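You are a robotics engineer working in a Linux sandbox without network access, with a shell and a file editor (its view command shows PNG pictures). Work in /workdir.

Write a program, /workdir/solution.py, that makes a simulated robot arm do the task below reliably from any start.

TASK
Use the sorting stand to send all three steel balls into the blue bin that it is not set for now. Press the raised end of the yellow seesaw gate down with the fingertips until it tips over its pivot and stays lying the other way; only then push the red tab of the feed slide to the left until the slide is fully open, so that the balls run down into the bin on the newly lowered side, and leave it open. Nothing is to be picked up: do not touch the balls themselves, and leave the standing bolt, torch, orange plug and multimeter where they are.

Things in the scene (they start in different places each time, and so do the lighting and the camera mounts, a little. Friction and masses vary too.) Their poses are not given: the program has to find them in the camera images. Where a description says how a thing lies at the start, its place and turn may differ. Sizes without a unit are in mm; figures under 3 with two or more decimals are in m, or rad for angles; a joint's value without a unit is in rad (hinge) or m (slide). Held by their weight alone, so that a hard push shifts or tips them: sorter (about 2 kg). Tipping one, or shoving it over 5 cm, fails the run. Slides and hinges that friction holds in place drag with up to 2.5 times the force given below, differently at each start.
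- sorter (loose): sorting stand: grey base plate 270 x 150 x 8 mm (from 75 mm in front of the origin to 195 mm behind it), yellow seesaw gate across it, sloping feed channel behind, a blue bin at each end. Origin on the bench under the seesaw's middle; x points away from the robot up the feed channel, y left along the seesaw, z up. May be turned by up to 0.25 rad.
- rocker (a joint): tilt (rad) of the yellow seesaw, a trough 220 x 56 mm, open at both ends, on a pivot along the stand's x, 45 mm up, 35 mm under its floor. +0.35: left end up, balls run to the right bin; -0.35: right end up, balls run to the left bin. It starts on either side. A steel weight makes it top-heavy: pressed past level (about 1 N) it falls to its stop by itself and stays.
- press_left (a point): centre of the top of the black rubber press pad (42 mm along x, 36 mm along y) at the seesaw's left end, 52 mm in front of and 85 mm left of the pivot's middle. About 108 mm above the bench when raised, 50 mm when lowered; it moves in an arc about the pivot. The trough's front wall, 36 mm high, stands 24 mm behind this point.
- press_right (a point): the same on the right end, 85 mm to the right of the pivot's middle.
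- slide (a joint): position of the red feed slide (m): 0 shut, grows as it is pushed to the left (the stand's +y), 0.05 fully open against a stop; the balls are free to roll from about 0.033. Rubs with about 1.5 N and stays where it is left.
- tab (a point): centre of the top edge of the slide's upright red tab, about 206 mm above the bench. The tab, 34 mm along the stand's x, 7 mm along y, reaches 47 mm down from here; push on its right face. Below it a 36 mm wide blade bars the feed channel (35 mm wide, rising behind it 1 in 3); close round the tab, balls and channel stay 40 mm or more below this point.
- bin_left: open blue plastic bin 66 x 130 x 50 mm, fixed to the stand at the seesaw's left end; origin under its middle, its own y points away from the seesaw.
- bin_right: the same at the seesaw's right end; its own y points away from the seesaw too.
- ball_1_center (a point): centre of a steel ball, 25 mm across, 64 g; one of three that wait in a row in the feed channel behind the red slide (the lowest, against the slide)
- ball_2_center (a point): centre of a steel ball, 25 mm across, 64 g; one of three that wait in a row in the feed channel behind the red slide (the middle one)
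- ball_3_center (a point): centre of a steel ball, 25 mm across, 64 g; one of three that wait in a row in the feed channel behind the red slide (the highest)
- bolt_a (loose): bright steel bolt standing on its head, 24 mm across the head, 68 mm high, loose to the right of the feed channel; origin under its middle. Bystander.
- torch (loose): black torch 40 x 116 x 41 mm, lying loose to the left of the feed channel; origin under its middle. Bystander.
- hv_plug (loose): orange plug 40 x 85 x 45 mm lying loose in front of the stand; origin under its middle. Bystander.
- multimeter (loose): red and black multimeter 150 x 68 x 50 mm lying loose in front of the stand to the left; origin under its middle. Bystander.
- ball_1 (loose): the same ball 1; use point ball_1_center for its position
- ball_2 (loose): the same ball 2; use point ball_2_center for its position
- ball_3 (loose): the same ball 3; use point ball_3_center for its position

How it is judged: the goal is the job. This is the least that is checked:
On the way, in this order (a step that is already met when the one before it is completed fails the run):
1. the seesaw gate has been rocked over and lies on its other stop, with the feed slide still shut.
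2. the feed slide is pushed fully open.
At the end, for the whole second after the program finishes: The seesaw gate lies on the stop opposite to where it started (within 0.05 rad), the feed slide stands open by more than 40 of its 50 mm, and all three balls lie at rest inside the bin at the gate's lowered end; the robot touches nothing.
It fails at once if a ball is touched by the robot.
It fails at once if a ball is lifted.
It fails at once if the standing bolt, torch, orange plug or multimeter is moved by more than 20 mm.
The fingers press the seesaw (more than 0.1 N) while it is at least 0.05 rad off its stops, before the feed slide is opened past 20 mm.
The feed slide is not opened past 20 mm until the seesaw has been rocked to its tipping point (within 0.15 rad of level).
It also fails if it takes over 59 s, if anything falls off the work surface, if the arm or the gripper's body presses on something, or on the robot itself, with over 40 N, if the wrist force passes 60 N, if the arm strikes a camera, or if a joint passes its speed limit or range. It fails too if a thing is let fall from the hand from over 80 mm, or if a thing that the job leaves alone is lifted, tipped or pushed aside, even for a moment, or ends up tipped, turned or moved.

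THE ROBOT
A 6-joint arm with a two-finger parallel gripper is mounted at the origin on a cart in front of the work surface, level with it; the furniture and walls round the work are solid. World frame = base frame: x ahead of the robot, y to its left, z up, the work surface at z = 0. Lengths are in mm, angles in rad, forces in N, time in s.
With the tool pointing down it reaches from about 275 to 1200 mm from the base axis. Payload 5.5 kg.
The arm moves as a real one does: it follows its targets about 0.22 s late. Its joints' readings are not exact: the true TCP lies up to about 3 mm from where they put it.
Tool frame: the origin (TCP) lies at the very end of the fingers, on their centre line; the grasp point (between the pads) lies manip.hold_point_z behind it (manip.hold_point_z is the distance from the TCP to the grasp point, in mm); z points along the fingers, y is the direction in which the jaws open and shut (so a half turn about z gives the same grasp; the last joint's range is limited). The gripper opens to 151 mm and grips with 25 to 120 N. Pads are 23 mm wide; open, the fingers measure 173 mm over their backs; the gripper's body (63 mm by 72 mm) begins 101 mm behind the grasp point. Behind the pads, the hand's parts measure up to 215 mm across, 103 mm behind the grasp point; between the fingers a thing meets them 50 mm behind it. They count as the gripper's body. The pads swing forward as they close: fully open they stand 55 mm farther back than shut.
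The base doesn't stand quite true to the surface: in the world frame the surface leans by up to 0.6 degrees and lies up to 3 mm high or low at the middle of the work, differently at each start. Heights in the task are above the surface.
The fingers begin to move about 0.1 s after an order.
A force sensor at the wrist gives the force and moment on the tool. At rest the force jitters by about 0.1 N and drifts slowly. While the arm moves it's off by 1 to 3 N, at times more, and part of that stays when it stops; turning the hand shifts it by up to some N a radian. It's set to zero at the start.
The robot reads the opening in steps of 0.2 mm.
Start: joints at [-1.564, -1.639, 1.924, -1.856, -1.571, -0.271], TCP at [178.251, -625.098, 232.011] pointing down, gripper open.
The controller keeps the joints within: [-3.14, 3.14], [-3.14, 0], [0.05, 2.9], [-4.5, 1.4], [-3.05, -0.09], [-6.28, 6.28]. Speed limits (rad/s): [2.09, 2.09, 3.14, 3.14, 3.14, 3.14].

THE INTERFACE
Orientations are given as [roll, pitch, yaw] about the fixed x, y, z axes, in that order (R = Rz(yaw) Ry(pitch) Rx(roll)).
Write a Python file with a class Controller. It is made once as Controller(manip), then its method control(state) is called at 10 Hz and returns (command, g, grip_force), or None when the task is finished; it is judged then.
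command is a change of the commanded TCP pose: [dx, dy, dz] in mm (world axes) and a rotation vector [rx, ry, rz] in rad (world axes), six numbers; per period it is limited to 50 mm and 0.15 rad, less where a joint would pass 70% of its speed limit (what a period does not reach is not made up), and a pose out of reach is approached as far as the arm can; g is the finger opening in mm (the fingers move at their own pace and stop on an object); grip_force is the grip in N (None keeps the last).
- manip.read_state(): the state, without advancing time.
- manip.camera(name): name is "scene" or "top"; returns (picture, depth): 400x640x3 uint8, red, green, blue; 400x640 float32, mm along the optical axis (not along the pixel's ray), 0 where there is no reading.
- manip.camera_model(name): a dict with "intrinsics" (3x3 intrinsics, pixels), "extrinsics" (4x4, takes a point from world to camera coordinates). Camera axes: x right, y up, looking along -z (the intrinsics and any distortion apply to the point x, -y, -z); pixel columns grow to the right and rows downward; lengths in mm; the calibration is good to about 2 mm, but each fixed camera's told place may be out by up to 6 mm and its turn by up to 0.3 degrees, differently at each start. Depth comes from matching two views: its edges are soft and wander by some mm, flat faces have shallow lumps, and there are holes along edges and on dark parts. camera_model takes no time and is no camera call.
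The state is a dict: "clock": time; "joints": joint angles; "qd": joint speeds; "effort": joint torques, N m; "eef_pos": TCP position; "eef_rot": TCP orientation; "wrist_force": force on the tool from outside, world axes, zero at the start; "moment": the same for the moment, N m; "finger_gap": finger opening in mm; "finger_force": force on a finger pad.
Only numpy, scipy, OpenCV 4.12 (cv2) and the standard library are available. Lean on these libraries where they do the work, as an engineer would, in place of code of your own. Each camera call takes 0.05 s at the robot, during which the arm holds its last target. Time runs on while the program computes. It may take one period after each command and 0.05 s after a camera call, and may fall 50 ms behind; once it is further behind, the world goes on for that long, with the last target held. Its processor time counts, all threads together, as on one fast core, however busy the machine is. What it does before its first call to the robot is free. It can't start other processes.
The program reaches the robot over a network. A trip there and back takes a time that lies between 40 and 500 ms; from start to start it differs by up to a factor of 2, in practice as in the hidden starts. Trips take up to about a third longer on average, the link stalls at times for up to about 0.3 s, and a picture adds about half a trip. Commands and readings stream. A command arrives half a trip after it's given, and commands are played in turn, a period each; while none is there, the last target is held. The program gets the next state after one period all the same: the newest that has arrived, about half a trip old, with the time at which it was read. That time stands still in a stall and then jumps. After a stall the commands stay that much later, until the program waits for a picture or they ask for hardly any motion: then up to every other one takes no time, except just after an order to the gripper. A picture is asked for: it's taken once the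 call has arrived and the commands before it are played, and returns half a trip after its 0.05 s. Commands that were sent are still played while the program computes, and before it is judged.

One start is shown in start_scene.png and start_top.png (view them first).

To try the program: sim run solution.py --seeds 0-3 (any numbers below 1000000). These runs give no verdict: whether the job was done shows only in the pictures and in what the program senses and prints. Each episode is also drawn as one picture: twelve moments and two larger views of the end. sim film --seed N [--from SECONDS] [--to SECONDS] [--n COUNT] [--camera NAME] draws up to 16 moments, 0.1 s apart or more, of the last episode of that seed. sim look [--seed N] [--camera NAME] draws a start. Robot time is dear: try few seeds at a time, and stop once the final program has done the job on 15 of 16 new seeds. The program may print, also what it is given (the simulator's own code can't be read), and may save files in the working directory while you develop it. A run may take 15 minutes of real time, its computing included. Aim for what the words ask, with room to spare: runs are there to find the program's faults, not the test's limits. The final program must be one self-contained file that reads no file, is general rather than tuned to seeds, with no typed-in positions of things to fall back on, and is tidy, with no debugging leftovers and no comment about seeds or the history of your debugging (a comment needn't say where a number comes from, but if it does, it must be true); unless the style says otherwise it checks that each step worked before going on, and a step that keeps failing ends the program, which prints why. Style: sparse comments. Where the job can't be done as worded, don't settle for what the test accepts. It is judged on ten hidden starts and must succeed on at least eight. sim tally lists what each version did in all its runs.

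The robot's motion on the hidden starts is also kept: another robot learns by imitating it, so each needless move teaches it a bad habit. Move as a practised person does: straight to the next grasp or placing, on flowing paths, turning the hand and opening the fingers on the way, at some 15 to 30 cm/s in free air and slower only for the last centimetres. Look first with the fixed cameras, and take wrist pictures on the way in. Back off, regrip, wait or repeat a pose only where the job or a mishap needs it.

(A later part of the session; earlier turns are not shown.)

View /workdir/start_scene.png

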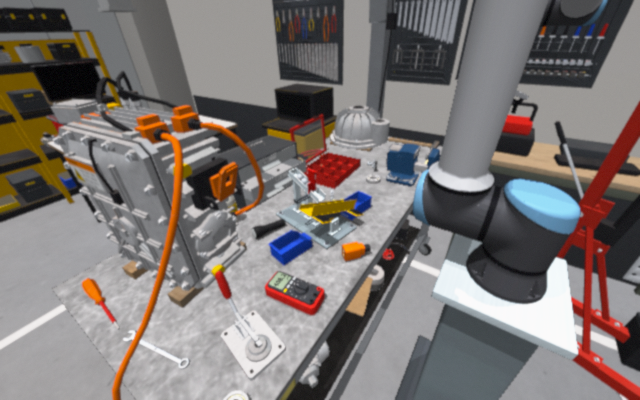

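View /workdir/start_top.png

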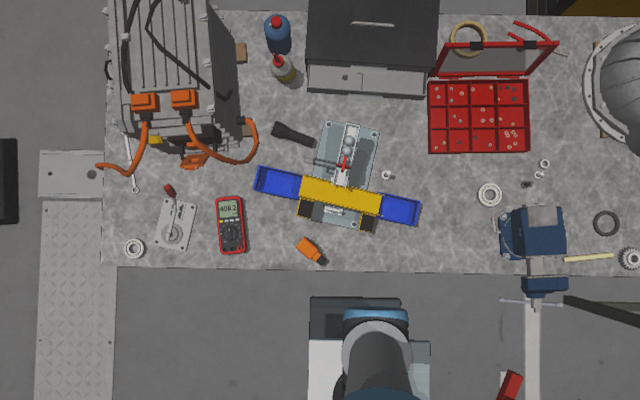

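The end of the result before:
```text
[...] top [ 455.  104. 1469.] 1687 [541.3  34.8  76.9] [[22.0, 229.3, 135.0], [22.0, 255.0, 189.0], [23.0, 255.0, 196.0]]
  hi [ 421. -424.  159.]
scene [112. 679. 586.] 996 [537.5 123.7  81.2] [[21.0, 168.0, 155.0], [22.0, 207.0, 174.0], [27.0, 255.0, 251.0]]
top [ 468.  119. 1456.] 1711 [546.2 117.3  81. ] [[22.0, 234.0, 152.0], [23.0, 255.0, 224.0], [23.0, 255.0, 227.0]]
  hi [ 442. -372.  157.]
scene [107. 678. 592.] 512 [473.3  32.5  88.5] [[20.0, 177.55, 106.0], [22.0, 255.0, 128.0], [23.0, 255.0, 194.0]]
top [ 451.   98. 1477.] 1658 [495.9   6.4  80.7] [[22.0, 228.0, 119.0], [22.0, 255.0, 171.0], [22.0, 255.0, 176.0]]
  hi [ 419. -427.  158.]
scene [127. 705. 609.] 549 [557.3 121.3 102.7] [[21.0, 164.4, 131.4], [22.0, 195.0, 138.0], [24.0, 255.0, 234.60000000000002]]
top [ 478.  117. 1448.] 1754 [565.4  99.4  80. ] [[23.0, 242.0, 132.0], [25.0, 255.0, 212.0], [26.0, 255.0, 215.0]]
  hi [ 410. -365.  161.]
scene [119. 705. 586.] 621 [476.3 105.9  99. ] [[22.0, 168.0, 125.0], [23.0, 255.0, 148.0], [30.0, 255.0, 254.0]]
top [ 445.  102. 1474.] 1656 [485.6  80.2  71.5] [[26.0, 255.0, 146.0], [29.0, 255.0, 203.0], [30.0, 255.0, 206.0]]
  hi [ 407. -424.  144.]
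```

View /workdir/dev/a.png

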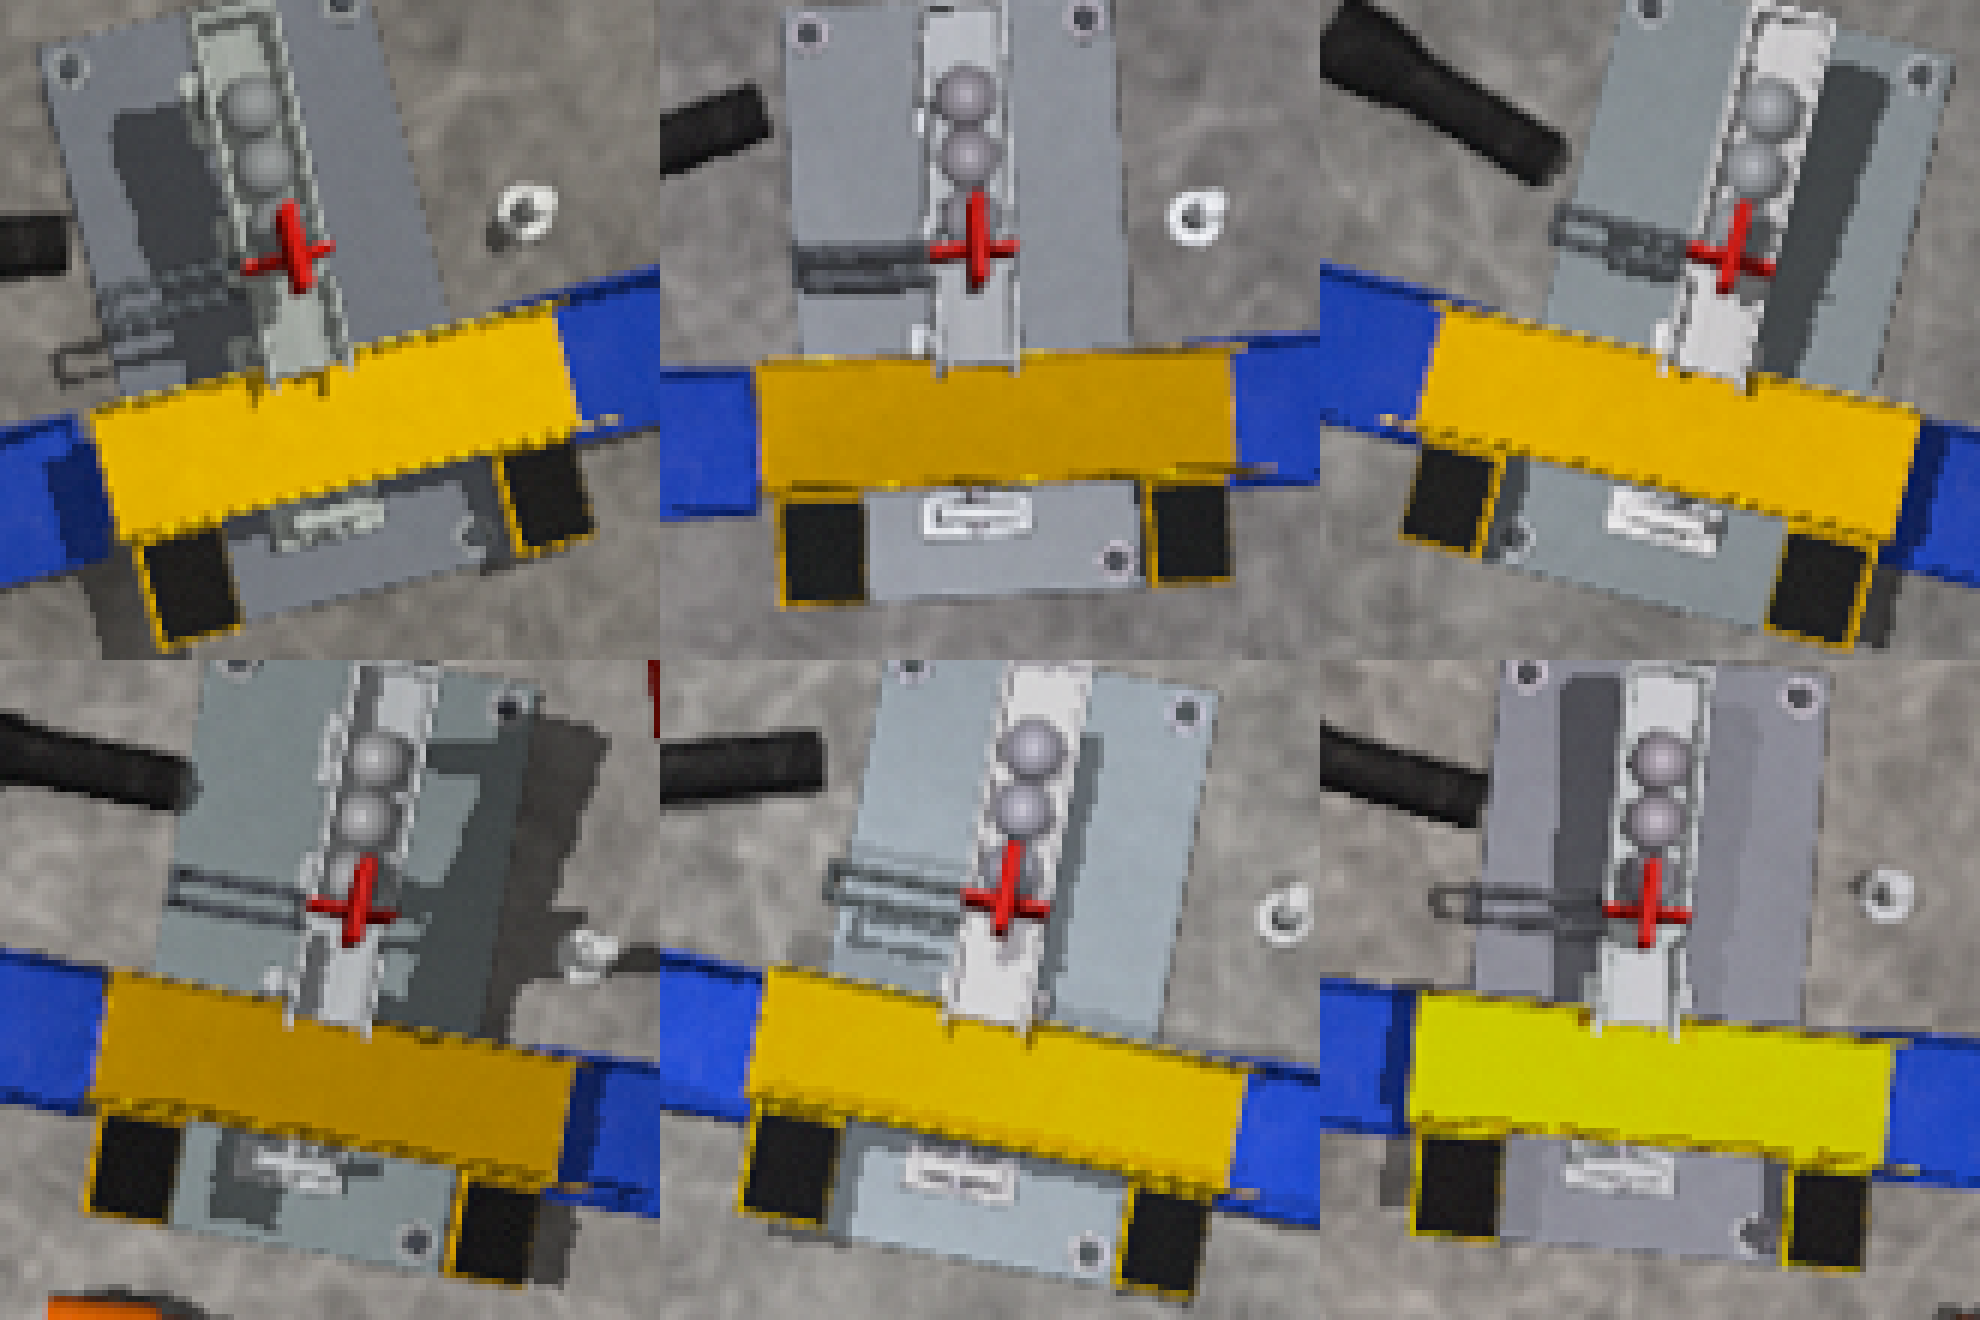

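```bash
cd /workdir; cat > dev/p.py <<'E'
import cv2
import numpy as np
from scipy.interpolate import make_interp_spline, BSpline
from scipy.spatial.transform import Rotation
PIVOT_Z=45.;FLOOR=35.;STOP=.35;TAB_Z=206.
class View:
    def __init__(self, shot, model):
        picture, self.depth = shot
        self.hsv = cv2.cvtColor(picture, cv2.COLOR_RGB2HSV)
        k, pose = model["intrinsics"], np.linalg.inv(model["extrinsics"])
        v, u = np.indices(self.depth.shape, dtype=np.float32)
        rays = np.dstack([(u-k[0,2])/k[0,0], (k[1,2]-v)/k[1,1], -np.ones_like(u)])
        self.eye = pose[:3,3]; self.rays = rays @ pose[:3,:3].T
        self.points = self.eye + self.rays*self.depth[...,None]
    def on_plane(self, mask, point, normal):
        r=self.rays[mask]
        return self.eye + r*(((point-self.eye)@normal)/(r@normal))[:,None]
def find(view):
    yellow=cv2.inRange(view.hsv,(18,140,70),(38,255,255))
    yellow=cv2.morphologyEx(yellow,cv2.MORPH_CLOSE,np.ones((3,3),np.uint8))
    yellow=cv2.morphologyEx(yellow,cv2.MORPH_OPEN,cv2.getStructuringElement(cv2.MORPH_ELLIPSE,(7,7)))
    n,lab,stats,_=cv2.connectedComponentsWithStats(yellow)
    for i in 1+np.argsort(-stats[1:,4]):
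        m=lab==i; p=view.points[m&(view.depth>0)]
        if len(p)<300: continue
        c=p.mean(0); ax=np.linalg.svd(p-c,full_matrices=False)[2][0]; ax*=np.sign(ax[1])
        tilt=np.arcsin(ax[2]); yaw=np.arctan2(-ax[0],ax[1]); side=np.sign(tilt)
        if not .2<abs(tilt)<.5: continue
        c[2]=PIVOT_Z+FLOOR*np.cos(STOP)
        for _ in range(3):
            R=Rotation.from_euler('xz',[side*STOP,yaw]).as_matrix()
            q=(view.on_plane(m,c,R[:,2])-c)@R
            lo,hi=np.percentile(q,[2,98],axis=0)
            c=c+R@((lo+hi)/2); c[2]=PIVOT_Z+FLOOR*np.cos(STOP)
            q=view.on_plane(m,c,R[:,2])
            ax=np.linalg.svd(q-q.mean(0),full_matrices=False)[2][0]; ax*=np.sign(ax[1]); yaw=np.arctan2(-ax[0],ax[1])
        o=c-R[:,2]*FLOOR-[0,0,PIVOT_Z]
        Rz=Rotation.from_euler('z',yaw).as_matrix()
        red=(cv2.inRange(view.hsv,(0,140,70),(6,255,255))|cv2.inRange(view.hsv,(172,140,70),(180,255,255)))>0
        t=(view.on_plane(red,np.array([0,0,TAB_Z]),np.array([0,0,1.]))-o)@Rz
        t=t[(abs(t[:,1])<35)&(t[:,0]>30)&(t[:,0]<130)]
        dark=view.hsv[...,2]<48
        pads=[]
        for s in(1,-1):
            q=(view.on_plane(dark,c+R[:,2],R[:,2])-c)@R-[-52,85*s,0]
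            pads.append(q[(abs(q[:,0])<30)&(abs(q[:,1])<26)].mean(0)[:2].round(1))
        print(o.round(1),round(yaw,3),round(tilt,2),(hi-lo).round(),'tab',len(t),np.percentile(t[:,0],[2,98]).mean().round(1),np.median(t[:,1]).round(1),pads)
        return o,yaw,side,np.array([np.percentile(t[:,0],[2,98]).mean(),np.median(t[:,1]),TAB_Z])
if __name__=='__main__':
    import pickle,glob
    for f in sorted(glob.glob('dev/c*.pkl')):
        d=pickle.load(open(f,'rb'))
        for s in d['top']: find(View(s,d['top_m']))
E
python3 dev/p.py
```

```text
[524.6  25.   -0. ] 0.225 0.33 [ 56. 209.   0.] tab 84 66.5 -0.1 [array([ 1.6, -1.2]), array([ 1.1, -1. ])]
[524.6  25.    0. ] 0.225 0.37 [ 56. 209.   0.] tab 81 66.9 -0.4 [array([ 1.7, -1.2]), array([ 1.4, -0.7])]
[542.1  45.7  -0. ] 0.049 0.3 [ 55. 208.   0.] tab 73 64.9 0.0 [array([ 1.1, -1.2]), array([ 1.4, -0.6])]
[542.   45.6   0. ] 0.049 0.31 [ 55. 208.   0.] tab 72 64.9 0.2 [array([ 1.1, -1.1]), array([ 1.3, -0.6])]
[543.7 101.7   0. ] -0.244 -0.34 [ 56. 211.   0.] tab 78 65.9 0.7 [array([0.7, 2. ]), array([0.7, 1.3])]
[543.7 101.9   0. ] -0.244 -0.34 [ 56. 210.   0.] tab 78 65.9 0.5 [array([0.7, 1.8]), array([0.8, 1.1])]
[499.6  17.5   0. ] -0.202 0.36 [ 56. 209.   0.] tab 73 66.2 0.1 [array([ 1. , -0.5]), array([ 0.4, -0.6])]
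[499.7  17.5   0. ] -0.201 0.35 [ 56. 209.   0.] tab 71 66.0 0.1 [array([ 1. , -0.5]), array([ 0.4, -0.6])]
[568.7 110.8  -0. ] -0.217 0.35 [ 56. 209.   0.] tab 63 67.9 -0.6 [array([ 1.2, -0.5]), array([ 1.1, -0.7])]
[568.7 110.8   0. ] -0.217 0.36 [ 56. 209.   0.] tab 63 67.9 -0.6 [array([ 1.1, -0.5]), array([ 1.1, -0.6])]
[488.2  92.5   0. ] -0.111 0.33 [ 56. 208.   0.] tab 70 65.2 -1.9 [array([ 1. , -1.4]), array([ 0.8, -0. ])]
[488.   92.5   0. ] -0.112 0.32 [ 57. 208.   0.] tab 70 65.4 -1.8 [array([ 1.1, -1.6]), array([ 1.1, -0.2])]
```

```bash
cd /workdir; (sed '/^if __name__/,$d' dev/p.py; cat <<'E'
import pickle,os
class Controller:
    def __init__(s,m): s.m=m; s.g=None; s.log=[]; s.pics=[]
    def control(s,st):
        s.st=st
        if s.g is None:
            s.p=st['eef_pos'].copy(); s.R=Rotation.from_euler('xyz',st['eef_rot']); s.g=s.run()
        s.log.append((st,s.p.copy()))
        r=next(s.g,None)
        if r is None: pickle.dump((s.log,s.pics,s.info,{n:s.m.camera_model(n) for n in('top','scene')}),open('/workdir/dev/t_%d.pk'%s.info[0][0],'wb'))
        return r
    def go(s,p,v,R=None,smooth=True):
        n=max(2,int(np.linalg.norm(p-s.p)/v*10*(1.5 if smooth else 1))); p0=s.p.copy(); w=(R*s.R.inv()).as_rotvec() if R else np.zeros(3)
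        t=np.linspace(0,1,n+1); t=t*t*(3-2*t) if smooth else t
        for d in np.diff(t):
            s.p=s.p+d*(p-p0); yield np.r_[d*(p-p0),d*w],0.,40.
        if R: s.R=R
    def snap(s):
        for _ in range(4): yield np.zeros(6),0.,40.
        s.pics.append((s.m.camera('top'),s.m.camera('scene'),s.m.read_state()))
    def run(s):
        o,yaw,side,tab=s.info=find(View(s.m.camera('top'),s.m.camera_model('top')))
        Rz=Rotation.from_euler('z',yaw); W=lambda *p:o+Rz.apply(np.array(p,float))
        R=Rotation.from_euler('xyz',[np.pi,0,yaw])
        yield from s.go(W(-58,side*68,230),250,R)
        yield from s.go(W(-58,side*68,130),200)
        yield from s.snap()
        yield from s.go(W(-58,side*85,68),50,smooth=False)
        yield from s.snap()
        yield from s.go(W(-58,side*60,190),200)
        yield from s.go(W(tab[0],-40,188),200)
        yield from s.snap()
        yield from s.go(W(tab[0],15,188),40,smooth=False)
        yield from s.snap()
        for _ in range(30):
            yield from s.go(s.p+Rz.apply([0,1.,0]),5,smooth=False)
            if np.linalg.norm(s.st['wrist_force'][:2])>8 or Rz.inv().apply(s.p-o)[1]>42: break
        yield from s.snap()
        yield from s.go(W(tab[0],20,240),200)
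        yield from s.snap()
E
) > dev/t1.py; sim run dev/t1.py --seeds 0; ls pics dev
```

```text
seed 0: ran (21.16 s)
  peaks (forces smoothed over 0.04 s; joint_speed as a share of its limit): {'wrist_N': 6.7, 'joint_speed': 0.27}
  printed:
    [543.7 101.7   0. ] -0.244 -0.34 [ 56. 211.   0.] tab 78 65.9 0.7 [array([0.7, 2. ]), array([0.7, 1.3])]
seed 0 drawn, picture: /workdir/pics/film_7_0.png
1 run
dev:
a.png
b.png
c0_865.pkl
c1_866.pkl
c2_864.pkl
c3_867.pkl
c4_905.pkl
c5_906.pkl
cap.py
p.py
t1.py
t_543.pk
v.py
v2.py

pics:
film_7_0.png
```

View /workdir/pics/film_7_0.png

```bash
cd /workdir; cat > dev/l.py <<'E'
import pickle,sys,cv2,numpy as np
from scipy.spatial.transform import Rotation
log,pics,(o,yaw,side,tab),M=pickle.load(open(sys.argv[1],'rb'))
Ri=Rotation.from_euler('z',-yaw)
np.set_printoptions(suppress=True,precision=2,linewidth=200)
for st,p in log: print('%.2f'%st['clock'],Ri.apply(p-o).round(1),Ri.apply(st['eef_pos']-o).round(1),Ri.apply(st['wrist_force']),Ri.apply(st['moment']),st['finger_gap'])
a=[np.vstack([cv2.resize(t[0][110:270,240:400,::-1],None,fx=3,fy=3,interpolation=cv2.INTER_CUBIC),cv2.resize(s[0][110:270,240:400,::-1],None,fx=3,fy=3,interpolation=cv2.INTER_CUBIC)]) for t,s,_ in pics]
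cv2.imwrite('dev/a.png',np.vstack([np.hstack(a[:3]),np.hstack(a[3:6])]))
E
python3 dev/l.py dev/t_543.pk
```

View /workdir/dev/a.png

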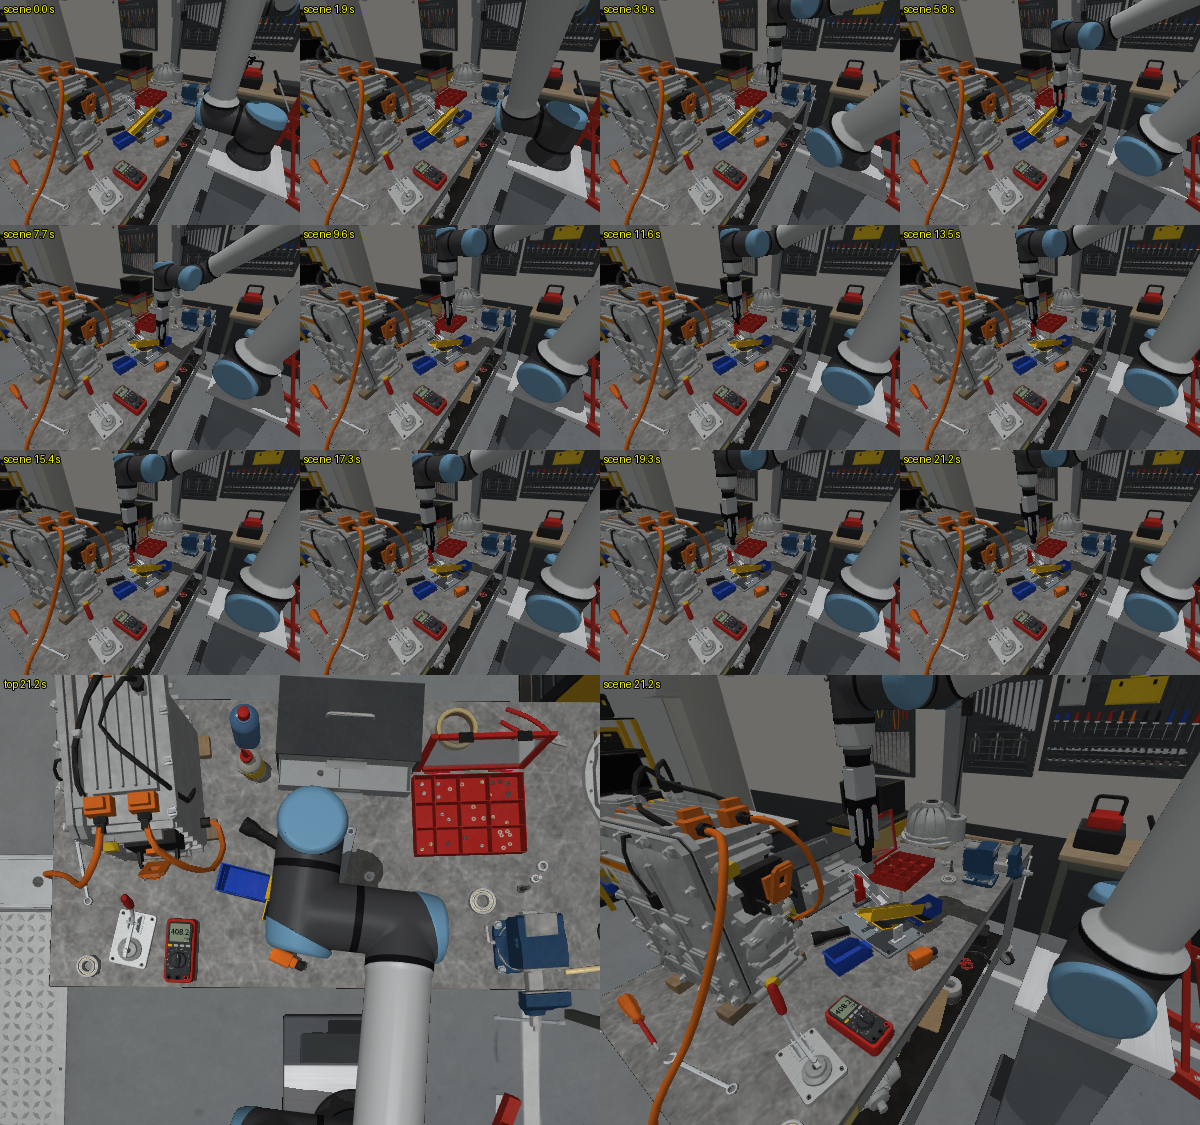

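```text
0.00 [-179.2 -793.5  232. ] [-179.2 -793.5  232. ] [0. 0. 0.] [ 0. -0.  0.] 150.72
0.23 [-179.1 -792.4  232. ] [-179.2 -793.5  232. ] [-0.03 -0.01 -0.04] [ 0.   -0.   -0.02] 150.72
0.33 [-178.5 -789.1  232. ] [-179.2 -793.4  232. ] [-0.11 -0.04  0.08] [-0.01 -0.01 -0.  ] 148.8
0.42 [-177.6 -783.8  232. ] [-179.1 -792.8  232. ] [-0.24 -0.38  0.18] [-0.04  0.01 -0.  ] 138.816
0.53 [-176.4 -776.6  232. ] [-178.8 -791.   232. ] [-0.18 -0.34 -0.55] [-0.04  0.02 -0.01] 124.224
0.63 [-174.9 -767.5  231.9] [-178.2 -787.   232. ] [-0.38 -0.12 -0.31] [-0.06 -0.    0.01] 104.83200000000001
0.72 [-173.1 -756.7  231.9] [-177.4 -782.7  232. ] [-0.43 -0.76 -0.46] [-0.07  0.    0.02] 87.936
0.82 [-171.  -744.3  231.9] [-176.2 -775.3  232. ] [-0.55 -0.74 -0.09] [-0.07 -0.   -0.  ] 69.888
0.92 [-168.7 -730.3  231.8] [-174.8 -767.4  232. ] [-0.21 -0.7  -0.86] [-0.05  0.01 -0.01] 55.104
1.02 [-166.1 -714.9  231.8] [-173.1 -757.4  232. ] [ 0.36 -0.21 -0.26] [-0.08  0.02  0.  ] 39.168
1.13 [-163.3 -698.1  231.7] [-170.8 -743.5  232. ] [ 0.04  0.13 -0.32] [-0.07  0.02 -0.  ] 20.544
1.23 [-160.3 -680.1  231.7] [-168.4 -729.8  232. ] [-0.23 -0.12 -0.22] [-0.06  0.   -0.  ] 4.4159999999999995
1.32 [-157.1 -661.   231.6] [-166. -716.  232.] [-0.86 -0.36 -0.24] [-0.04  0.01 -0.01] 0.0
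1.43 [-153.7 -640.9  231.6] [-163.  -698.1  232. ] [ 0.21 -0.85 -0.32] [-0.03  0.03 -0.01] 0.0
1.53 [-150.2 -619.9  231.5] [-159.9 -680.3  232. ] [-0.89  0.09 -0.4 ] [-0.03  0.03 -0.01] 0.0
1.63 [-146.6 -598.   231.5] [-156.7 -661.4  232. ] [-0.08 -0.22  0.78] [-0.04  0.01 -0.  ] -0.0
1.73 [-142.8 -575.5  231.4] [-153.3 -641.4  231.9] [ 0.27  0.49 -0.11] [-0.04  0.02 -0.  ] 0.0
1.83 [-138.9 -552.3  231.3] [-149.7 -620.5  231.9] [-0.34 -0.02 -0.03] [-0.02  0.02 -0.  ] 0.0
1.93 [-135.  -528.6  231.3] [-146.3 -600.6  231.8] [ 0.55  0.3  -0.03] [-0.01  0.03 -0.01] 0.0
2.03 [-130.9 -504.5  231.2] [-142.2 -576.3  231.8] [0.44 0.37 0.13] [-0.03  0.01  0.01] 0.0
2.13 [-126.9 -480.1  231.1] [-138.2 -553.3  231.7] [-0.73 -0.16  0.49] [-0.01  0.   -0.01] 0.0
2.23 [-122.8 -455.5  231.1] [-134.2 -529.7  231.6] [-0.51  0.2   0.26] [-0.01  0.02  0.01] 0.0
2.33 [-118.6 -430.8  231. ] [-130.1 -505.7  231.6] [-0.35  1.05  0.09] [-0.    0.01  0.01] 0.0
2.43 [-114.5 -406.   230.9] [-125.9 -481.4  231.4] [-0.07  0.17 -0.96] [-0.01  0.03  0.  ] 0.0
2.53 [-110.4 -381.4  230.9] [-121.8 -456.9  231.3] [-2.12 -0.82  0.15] [-0.01  0.02  0.  ] -0.0
2.63 [-106.3 -357.   230.8] [-117.6 -432.3  231.2] [-0.33 -0.37 -0.04] [-0.    0.01  0.  ] -0.0
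2.73 [-102.3 -332.9  230.7] [-113.4 -407.7  231.1] [ 0.08  0.71 -1.27] [0.   0.01 0.  ] 0.0
2.83 [ -98.3 -309.2  230.7] [-109.3 -383.2  231. ] [-0.4   0.65 -0.06] [0.01 0.03 0.01] 0.0
2.93 [ -94.4 -286.   230.6] [-105.3 -358.9  230.9] [-0.42  0.41  0.09] [0.01 0.02 0.01] 0.0
3.02 [ -90.7 -263.5  230.5] [-101.6 -336.9  230.8] [-0.37 -1.16  1.34] [ 0.    0.02 -0.  ] 0.0
3.12 [ -87.  -241.6  230.5] [ -97.7 -313.3  230.7] [-0.45  0.05 -0.29] [ 0.01  0.02 -0.  ] -0.0
3.23 [ -83.5 -220.6  230.4] [ -93.5 -288.3  230.6] [ 0.1  -0.49 -0.49] [0.03 0.04 0.01] -0.0
3.33 [ -80.1 -200.5  230.4] [ -89.8 -265.8  230.6] [-0.03 -0.56 -0.57] [ 0.02  0.03 -0.01] -0.0
3.43 [ -76.9 -181.4  230.3] [ -86.3 -244.1  230.5] [-0.7  -0.03  0.81] [0.02 0.02 0.  ] -0.0
3.53 [ -73.9 -163.4  230.3] [ -82.8 -223.1  230.5] [ 0.13  0.09 -1.17] [ 0.02  0.04 -0.  ] -0.0
3.63 [ -71.1 -146.6  230.2] [ -79.6 -203.   230.4] [-1.15 -0.41 -1.25] [0.03 0.02 0.01] 0.0
3.73 [ -68.6 -131.2  230.2] [ -76.7 -185.5  230.4] [-1.3  -0.39  0.08] [ 0.04  0.04 -0.01] -0.0
3.83 [ -66.2 -117.2  230.1] [ -73.8 -167.5  230.4] [ 0.33 -0.07  0.13] [0.04 0.05 0.01] 0.0
3.92 [ -64.1 -104.8  230.1] [ -71.1 -150.6  230.3] [-0.94  0.06 -0.43] [0.03 0.03 0.01] -0.0
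4.03 [-62.3 -94.  230.1] [ -68.4 -133.8  230.3] [-1.09 -0.02  0.46] [0.04 0.03 0.01] -0.0
4.12 [-60.8 -84.9 230. ] [ -66.3 -120.9  230.2] [-0.29 -0.96 -0.31] [0.04 0.03 0.01] -0.0
4.23 [-59.6 -77.7 230. ] [ -64.2 -107.3  230.2] [-0.44 -0.73  0.25] [0.04 0.02 0.  ] -0.0
4.33 [-58.7 -72.4 230. ] [-62.4 -96.4 230.1] [-0.87 -0.15 -0.02] [0.04 0.02 0.01] -0.0
4.43 [-58.2 -69.1 230. ] [-61.  -87.2 230.1] [-0.93 -0.03 -0.1 ] [ 0.05  0.03 -0.  ] -0.0
4.53 [-58. -68. 230.] [-59.8 -79.9 230.1] [-0.44  0.47 -0.36] [0.04 0.02 0.  ] -0.0
4.62 [-58.  -68.  224.5] [-59.1 -74.9 230. ] [-0.27 -0.23 -0.05] [0.05 0.04 0.01] -0.0
4.73 [-58.  -68.  210.2] [-58.4 -71.2 229.8] [-0.34 -0.23  0.62] [0.04 0.04 0.01] 0.0
4.83 [-58.  -68.  190.6] [-58.  -69.4 227.2] [-0.54 -0.26  0.81] [0.02 0.03 0.01] -0.0
4.93 [-58.  -68.  169.4] [-57.7 -68.6 219.6] [-0.34  0.42  1.36] [-0.    0.05  0.  ] 0.0
5.03 [-58.  -68.  149.8] [-57.4 -68.3 206.4] [-0.2  -0.45  0.45] [ 0.    0.03 -0.01] 0.0
5.13 [-58.  -68.  135.5] [-57.3 -68.1 189.1] [-1.55 -0.88 -0.83] [-0.01  0.04  0.  ] -0.0
5.23 [-58. -68. 130.] [-57.3 -68.1 170.4] [-0.14 -0.98 -0.5 ] [-0.    0.05  0.01] 0.0
5.33 [-58. -68. 130.] [-57.6 -68.  153.5] [-0.52 -0.4  -1.25] [-0.01  0.03 -0.02] -0.0
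5.43 [-58. -68. 130.] [-57.9 -68.  141.6] [-0.68 -0.39 -1.19] [-0.01  0.05  0.  ] -0.0
5.53 [-58. -68. 130.] [-58.1 -68.  135.1] [-0.48 -0.44 -0.46] [-0.01  0.04 -0.01] -0.0
5.62 [-58. -68. 130.] [-58.1 -68.  132.3] [-0.86 -0.23 -0.29] [-0.02  0.05 -0.  ] 0.0
6.07 [-58.  -69.4 124.8] [-58.  -68.  130.1] [-0.58 -0.22  0.1 ] [-0.03  0.03  0.  ] -0.0
6.17 [-58.  -70.8 119.7] [-57.9 -68.2 129.6] [-0.74 -0.23  0.62] [0.01 0.03 0.  ] 0.0
6.27 [-58.  -72.2 114.5] [-57.9 -68.8 127.3] [-0.91 -0.58  0.26] [0.01 0.04 0.01] 0.0
6.36 [-58.  -73.7 109.3] [-57.9 -69.7 123.7] [-0.6  -0.4   0.17] [0.   0.03 0.01] 0.0
6.47 [-58.  -75.1 104.2] [-57.9 -71.1 118.8] [-0.97 -0.57  0.12] [-0.01  0.06  0.01] 0.0
6.55 [-58.  -76.5  99. ] [-57.9 -72.2 114.7] [-1.17 -1.11  1.24] [-0.21  0.09  0.01] 0.0
6.67 [-58.  -77.9  93.8] [-57.8 -73.9 108.8] [-0.1  -0.94  1.07] [-0.25  0.04  0.  ] 0.0
6.77 [-58.  -79.3  88.7] [-57.8 -75.3 103.7] [-0.65 -1.07  0.74] [-0.24  0.06  0.01] 0.0
6.86 [-58.  -80.7  83.5] [-57.8 -76.6  99. ] [-0.4  -0.82  1.1 ] [-0.19  0.04  0.02] 0.0
6.97 [-58.  -82.2  78.3] [-57.9 -78.1  93.4] [-0.69 -0.72  0.55] [-0.14  0.04 -0.01] 0.0
7.06 [-58.  -83.6  73.2] [-57.9 -79.4  88.6] [-0.78 -0.58  0.5 ] [-0.08  0.05  0.02] 0.0
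7.17 [-58. -85.  68.] [-57.9 -80.9  83. ] [-0.6   0.21  0.79] [-0.02  0.03  0.  ] -0.0
7.27 [-58. -85.  68.] [-57.9 -82.3  77.8] [-0.97 -0.02 -0.05] [0.   0.04 0.02] 0.0
7.37 [-58. -85.  68.] [-58.  -83.6  73.1] [-0.54 -0.28 -0.31] [-0.04  0.05 -0.01] 0.0
7.47 [-58. -85.  68.] [-58.1 -84.4  70.3] [-0.71 -0.3  -0.33] [-0.03  0.03  0.  ] -0.0
7.56 [-58. -85.  68.] [-58.1 -84.7  69. ] [-0.46 -0.15 -0.14] [-0.02  0.04  0.02] 0.0
8.00 [-58.  -84.1  72.2] [-58. -85.  68.] [-0.5  -0.1  -0.03] [-0.01  0.05 -0.01] 0.0
8.11 [-58.  -81.8  83.4] [-58.1 -84.9  68.4] [-0.49 -0.28 -0.3 ] [-0.02  0.05  0.01] 0.0
8.21 [-58.  -78.5  99.6] [-58.1 -84.4  70.7] [-1.21 -0.35 -0.51] [-0.04  0.05  0.01] -0.0
8.31 [-58.  -74.6 118.9] [-58.2 -83.1  76.9] [-0.72 -0.79 -1.07] [-0.06  0.04 -0.02] 0.0
8.41 [-58.  -70.4 139.1] [-58.  -80.9  87.9] [-0.6  -0.72 -0.62] [-0.04  0.05  0.01] 0.0
8.51 [-58.  -66.5 158.4] [-57.7 -77.8 103. ] [-1.17  0.53 -0.67] [-0.02  0.04  0.01] 0.0
8.60 [-58.  -63.2 174.6] [-57.4 -74.5 119.2] [-0.22 -0.84 -0.68] [-0.03  0.05  0.  ] 0.0
8.70 [-58.  -60.9 185.8] [-57.3 -70.7 137.7] [-0.5  -1.06  0.38] [-0.01  0.05  0.02] -0.0
8.81 [-58. -60. 190.] [-57.2 -66.8 156.8] [-0.35 -0.03 -0.06] [0.01 0.03 0.01] -0.0
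8.91 [-53.8 -59.3 189.9] [-57.2 -63.9 171.3] [-0.58 -0.67  1.01] [0.02 0.03 0.02] 0.0
9.01 [-42.4 -57.5 189.7] [-57.1 -61.8 181. ] [-0.91 -0.28  1.26] [ 0.01  0.1  -0.01] -0.0
9.10 [-25.9 -54.8 189.5] [-55.4 -60.5 185.7] [-1.68 -0.57  0.31] [-0.02  0.17  0.01] 0.0
9.21 [ -6.3 -51.7 189.2] [-48.7 -58.9 188.3] [-1.99 -1.17 -0.37] [-0.03  0.22 -0.  ] 0.0
9.31 [ 14.2 -48.3 188.8] [-37.6 -56.9 189.3] [-1.5  -0.97 -0.31] [-0.02  0.18  0.01] 0.0
9.39 [ 33.8 -45.2 188.5] [-25.  -54.8 189.6] [-1.92 -0.87  0.56] [-0.02  0.15 -0.01] 0.0
9.45 [ 50.3 -42.5 188.3] [-15.  -53.2 189.7] [-0.94 -0.31  0.66] [-0.02  0.11  0.01] 0.0
9.60 [ 61.7 -40.7 188.1] [ 13.  -48.7 189.5] [ 0.73 -0.71  1.15] [-0.02  0.02 -0.  ] 0.0
9.71 [ 65.9 -40.  188. ] [ 32.2 -45.6 189.2] [-0.46 -0.43 -0.42] [ 0.01 -0.06  0.02] -0.0
9.80 [ 65.9 -40.  188. ] [ 45.8 -43.4 188.8] [ 0.21 -0.06  0.2 ] [ 0.03 -0.11 -0.01] -0.0
9.90 [ 65.9 -40.  188. ] [ 56.  -41.7 188.4] [-0.32 -0.02 -0.26] [ 0.01 -0.12  0.  ] -0.0
10.01 [ 65.9 -40.  188. ] [ 61.8 -40.7 188.2] [-0.55 -0.05 -0.56] [-0.   -0.05  0.01] 0.0
10.11 [ 65.9 -40.  188. ] [ 64.1 -40.3 188.1] [-0.41 -0.26 -0.  ] [ 0.01 -0.    0.01] -0.0
10.53 [ 65.9 -35.8 188. ] [ 65.9 -40.  188. ] [-0.66 -0.35 -0.03] [-0.02  0.03  0.01] 0.0
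10.64 [ 65.9 -31.5 188. ] [ 65.9 -39.6 188. ] [-0.49 -1.04 -0.06] [-0.07  0.03 -0.01] 0.0
10.74 [ 65.9 -27.3 188. ] [ 65.9 -37.8 188. ] [-0.47 -0.82  0.15] [-0.05  0.05  0.01] 0.0
10.83 [ 65.9 -23.1 188. ] [ 65.9 -35.  188. ] [-0.76 -0.77 -0.13] [-0.03  0.04 -0.01] 0.0
10.94 [ 65.9 -18.8 188. ] [ 65.9 -31.1 188. ] [-0.39 -0.67 -0.3 ] [-0.01  0.04 -0.  ] 0.0
11.04 [ 65.9 -14.6 188. ] [ 65.9 -27.1 188. ] [-0.39 -0.63  0.14] [-0.02  0.04 -0.01] 0.0
11.14 [ 65.9 -10.4 188. ] [ 65.9 -23.  188. ] [-1.11 -0.6   0.12] [-0.01  0.05  0.01] -0.0
11.24 [ 65.9  -6.2 188. ] [ 65.9 -18.8 188. ] [-0.77 -0.24 -0.12] [-0.01  0.03  0.01] -0.0
11.33 [ 65.9  -1.9 188. ] [ 65.9 -14.9 188. ] [-0.97 -0.6  -0.13] [-0.01  0.05 -0.01] 0.0
11.43 [ 65.9   2.3 188. ] [ 65.9 -10.8 188. ] [-0.76 -2.4  -0.21] [-0.7   0.16 -0.01] -0.0
11.54 [ 65.9   6.5 188. ] [ 65.9  -6.3 188. ] [-1.07 -2.49  0.24] [-0.71  0.27 -0.01] -0.0
11.63 [ 65.9  10.8 188. ] [ 65.9  -2.4 188. ] [-1.53 -2.7   1.53] [-0.75  0.36  0.  ] -0.0
11.74 [ 65.9  15.  188. ] [ 65.9   2.2 188. ] [-1.33 -3.06  1.24] [-0.76  0.46 -0.01] -0.0
11.83 [ 65.9  15.  188. ] [ 65.9   6.1 188. ] [-2.13 -2.66  1.31] [-0.73  0.53  0.01] -0.0
11.94 [ 65.9  15.  188. ] [ 65.9  10.4 188. ] [-1.32 -1.68  1.05] [-0.58  0.46  0.01] -0.0
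12.04 [ 65.9  15.  188. ] [ 65.9  12.8 188. ] [-1.74 -1.95  1.04] [-0.58  0.44  0.01] -0.0
12.13 [ 65.9  15.  188. ] [ 65.9  14.  188. ] [-0.88 -1.05  0.17] [-0.31  0.15  0.  ] -0.0
12.57 [ 65.9  15.5 188. ] [ 65.9  14.9 188. ] [-0.72 -0.86  0.16] [-0.24  0.08  0.  ] -0.0
12.68 [ 65.9  16.  188. ] [ 65.9  15.  188. ] [-0.99 -1.47  0.17] [-0.42  0.16 -0.01] -0.0
12.77 [ 65.9  16.5 188. ] [ 65.9  15.1 188. ] [-1.06 -2.06  0.43] [-0.66  0.19  0.01] -0.0
12.88 [ 65.9  17.  188. ] [ 65.9  15.5 188. ] [-1.17 -1.98  0.48] [-0.65  0.22 -0.  ] -0.0
12.97 [ 65.9  17.5 188. ] [ 65.9  15.9 188. ] [-1.   -2.22  0.7 ] [-0.67  0.23 -0.01] -0.0
13.07 [ 65.9  18.  188. ] [ 65.9  16.4 188. ] [-0.95 -2.02  0.5 ] [-0.66  0.25  0.  ] -0.0
13.17 [ 65.9  18.5 188. ] [ 65.9  16.9 188. ] [-1.06 -2.03  0.69] [-0.66  0.21 -0.  ] -0.0
13.28 [ 65.9  19.  188. ] [ 65.9  17.4 188. ] [-1.19 -2.15  0.25] [-0.67  0.24  0.  ] -0.0
13.38 [ 65.9  19.5 188. ] [ 65.9  17.9 188. ] [-1.24 -2.08  0.5 ] [-0.65  0.27 -0.  ] -0.0
13.47 [ 65.9  20.  188. ] [ 65.9  18.4 188. ] [-1.53 -2.17  0.62] [-0.66  0.27 -0.01] -0.0
13.57 [ 65.9  20.5 188. ] [ 65.9  18.8 188. ] [-1.52 -2.06  0.58] [-0.65  0.27  0.  ] -0.0
13.68 [ 65.9  21.  188. ] [ 65.9  19.4 188. ] [-1.29 -2.11  0.64] [-0.67  0.28  0.01] -0.0
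13.77 [ 65.9  21.5 188. ] [ 65.9  19.8 188. ] [-1.31 -2.13  0.82] [-0.66  0.28 -0.01] -0.0
13.87 [ 65.9  22.  188. ] [ 65.9  20.3 188. ] [-1.46 -2.13  0.83] [-0.66  0.31 -0.  ] -0.0
13.97 [ 65.9  22.5 188. ] [ 65.9  20.9 188. ] [-1.74 -2.13  1.12] [-0.65  0.33 -0.  ] -0.0
14.07 [ 65.9  23.  188. ] [ 65.9  21.3 188. ] [-1.52 -1.89  0.87] [-0.65  0.33 -0.01] -0.0
14.17 [ 65.9  23.5 188. ] [ 65.9  21.8 188. ] [-1.56 -1.91  0.95] [-0.66  0.33  0.01] -0.0
14.28 [ 65.9  24.  188. ] [ 65.9  22.4 188. ] [-1.5  -2.17  0.88] [-0.66  0.36  0.01] -0.0
14.37 [ 65.9  24.5 188. ] [ 65.9  22.8 188. ] [-1.63 -2.11  0.9 ] [-0.68  0.37  0.  ] -0.0
14.47 [ 65.9  25.  188. ] [ 65.9  23.3 188. ] [-1.45 -2.19  1.03] [-0.66  0.38 -0.  ] -0.0
14.57 [ 65.9  25.5 188. ] [ 65.9  23.9 188. ] [-1.56 -2.26  1.  ] [-0.66  0.39  0.01] -0.0
14.68 [ 65.9  26.  188. ] [ 65.9  24.4 188. ] [-1.54 -2.1   0.82] [-0.66  0.4  -0.01] -0.0
14.78 [ 65.9  26.5 188. ] [ 65.9  24.9 188. ] [-1.52 -2.14  1.07] [-0.66  0.41  0.01] -0.0
14.87 [ 65.9  27.  188. ] [ 65.9  25.3 188. ] [-1.7  -2.19  0.82] [-0.66  0.42 -0.01] -0.0
14.97 [ 65.9  27.5 188. ] [ 65.9  25.9 188. ] [-1.73 -2.07  0.98] [-0.65  0.43  0.  ] -0.0
15.07 [ 65.9  28.  188. ] [ 65.9  26.4 188. ] [-1.77 -2.13  1.18] [-0.66  0.45  0.  ] -0.0
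15.18 [ 65.9  28.5 188. ] [ 65.9  26.9 188. ] [-1.86 -2.11  1.25] [-0.66  0.44  0.  ] -0.0
15.28 [ 65.9  29.  188. ] [ 65.9  27.4 188. ] [-1.73 -2.2   1.16] [-0.66  0.47 -0.01] -0.0
15.37 [ 65.9  29.5 188. ] [ 65.9  27.8 188. ] [-1.77 -2.21  1.07] [-0.66  0.47 -0.  ] -0.0
15.46 [ 65.9  30.  188. ] [ 65.9  28.3 188. ] [-1.78 -2.02  1.33] [-0.66  0.5  -0.01] -0.0
15.57 [ 65.9  30.5 188. ] [ 65.9  28.8 188. ] [-1.83 -2.4   1.35] [-0.66  0.5  -0.  ] -0.0
15.68 [ 65.9  31.  188. ] [ 65.9  29.3 188. ] [-1.54 -2.11  1.21] [-0.64  0.51 -0.  ] -0.0
15.78 [ 65.9  31.5 188. ] [ 65.9  29.8 188. ] [-1.72 -1.97  1.05] [-0.66  0.5   0.01] -0.0
15.88 [ 65.9  32.  188. ] [ 65.9  30.3 188. ] [-1.85 -2.07  1.28] [-0.66  0.51  0.  ] -0.0
15.96 [ 65.9  32.5 188. ] [ 65.9  30.7 188. ] [-1.91 -1.95  1.17] [-0.65  0.5  -0.  ] -0.0
16.07 [ 65.9  33.  188. ] [ 65.9  31.3 188. ] [-1.7  -2.13  1.15] [-0.65  0.5   0.01] -0.0
16.17 [ 65.9  33.5 188. ] [ 65.9  31.8 188. ] [-1.9  -2.11  1.24] [-0.65  0.51  0.01] -0.0
16.26 [ 65.9  34.  188. ] [ 65.9  32.2 188. ] [-1.87 -2.08  1.27] [-0.65  0.53  0.01] -0.0
16.37 [ 65.9  34.5 188. ] [ 65.9  32.8 188. ] [-1.93 -2.33  1.3 ] [-0.65  0.51  0.  ] -0.0
16.40 [ 65.9  35.  188. ] [ 65.9  33.  188. ] [-2.14 -2.33  1.29] [-0.66  0.52  0.01] -0.0
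16.57 [ 65.9  35.5 188. ] [ 65.9  33.8 188. ] [-1.94 -2.04  1.2 ] [-0.63  0.53 -0.  ] -0.0
16.68 [ 65.9  36.  188. ] [ 65.9  34.2 188. ] [-1.94 -1.97  1.29] [-0.66  0.5  -0.  ] -0.0
16.77 [ 65.9  36.5 188. ] [ 65.9  34.6 188. ] [-2.03 -2.14  1.14] [-0.66  0.52  0.01] -0.0
16.88 [ 65.9  37.  188. ] [ 65.9  35.1 188. ] [-1.8  -2.04  1.25] [-0.66  0.55  0.  ] -0.0
16.97 [ 65.9  37.5 188. ] [ 65.9  35.5 188. ] [-1.83 -2.35  1.03] [-0.67  0.49  0.  ] -0.0
17.07 [ 65.9  38.  188. ] [ 65.9  36.  188. ] [-1.81 -2.09  1.37] [-0.64  0.52  0.01] -0.0
17.16 [ 65.9  38.5 188. ] [ 65.9  36.5 188. ] [-2.   -2.04  1.44] [-0.64  0.54  0.  ] -0.0
17.27 [ 65.9  39.  188. ] [ 65.9  36.8 188. ] [-2.46 -5.96  2.09] [-2.11  0.73 -0.02] -0.0
17.38 [ 65.9  39.5 188. ] [ 65.9  37.2 188. ] [-1.79 -6.62  1.59] [-2.32  0.49 -0.02] -0.0
17.48 [ 65.9  40.  188. ] [ 65.9  37.7 188. ] [-1.44 -6.39  1.31] [-2.28  0.37 -0.03] -0.0
17.57 [ 65.9  40.5 188. ] [ 66.   38.1 188. ] [-1.45 -6.32  0.92] [-2.29  0.3  -0.02] -0.0
17.67 [ 65.9  41.  188. ] [ 66.   38.6 188. ] [-1.43 -6.54  1.21] [-2.28  0.27 -0.02] -0.0
17.77 [ 65.9  41.5 188. ] [ 66.   39.1 188. ] [-1.4  -6.43  1.11] [-2.28  0.23 -0.01] -0.0
17.88 [ 65.9  42.  188. ] [ 66.   39.7 188. ] [-1.15 -6.26  1.09] [-2.28  0.22 -0.01] -0.0
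17.98 [ 65.9  42.  188. ] [ 66.   40.2 188. ] [-1.23 -6.28  1.45] [-2.3   0.21 -0.01] -0.0
18.07 [ 65.9  42.  188. ] [ 66.   40.7 188. ] [-0.99 -6.2   1.45] [-2.29  0.21 -0.  ] -0.0
18.18 [ 65.9  42.  188. ] [ 66.   41.1 188. ] [-0.91 -6.31  1.18] [-2.27  0.2  -0.01] -0.0
18.27 [ 65.9  42.  188. ] [ 66.   41.3 188. ] [-1.05 -6.41  1.24] [-2.3   0.21  0.  ] -0.0
18.77 [ 65.9  38.6 196.1] [ 66.   41.5 188. ] [-1.05 -6.61  1.36] [-2.33  0.2  -0.  ] -0.0
18.88 [ 65.9  31.  214. ] [ 65.8  41.2 188.7] [-0.33 -1.72 -2.69] [-0.67 -0.08  0.02] -0.0
18.97 [ 65.9  23.4 231.9] [ 65.7  39.8 192.7] [-0.79  0.37 -1.62] [0.09 0.04 0.01] -0.0
19.07 [ 65.9  20.  240. ] [ 65.8  35.2 203.7] [-1.28 -0.33 -1.5 ] [0.05 0.05 0.01] -0.0
19.18 [ 65.9  20.  240. ] [ 66.2  29.5 217.4] [-1.02 -0.4   0.8 ] [-0.03  0.04 -0.01] 0.0
19.27 [ 65.9  20.  240. ] [ 66.4  24.9 228.8] [-1.17 -0.9   0.84] [-0.08  0.02 -0.01] 0.0
19.38 [ 65.9  20.  240. ] [ 66.3  22.2 235.1] [-0.83 -0.78  0.06] [-0.06  0.05  0.  ] 0.0
19.48 [ 65.9  20.  240. ] [ 66.1  20.9 237.9] [-0.74 -0.49  0.04] [-0.03  0.05 -0.  ] 0.0
```

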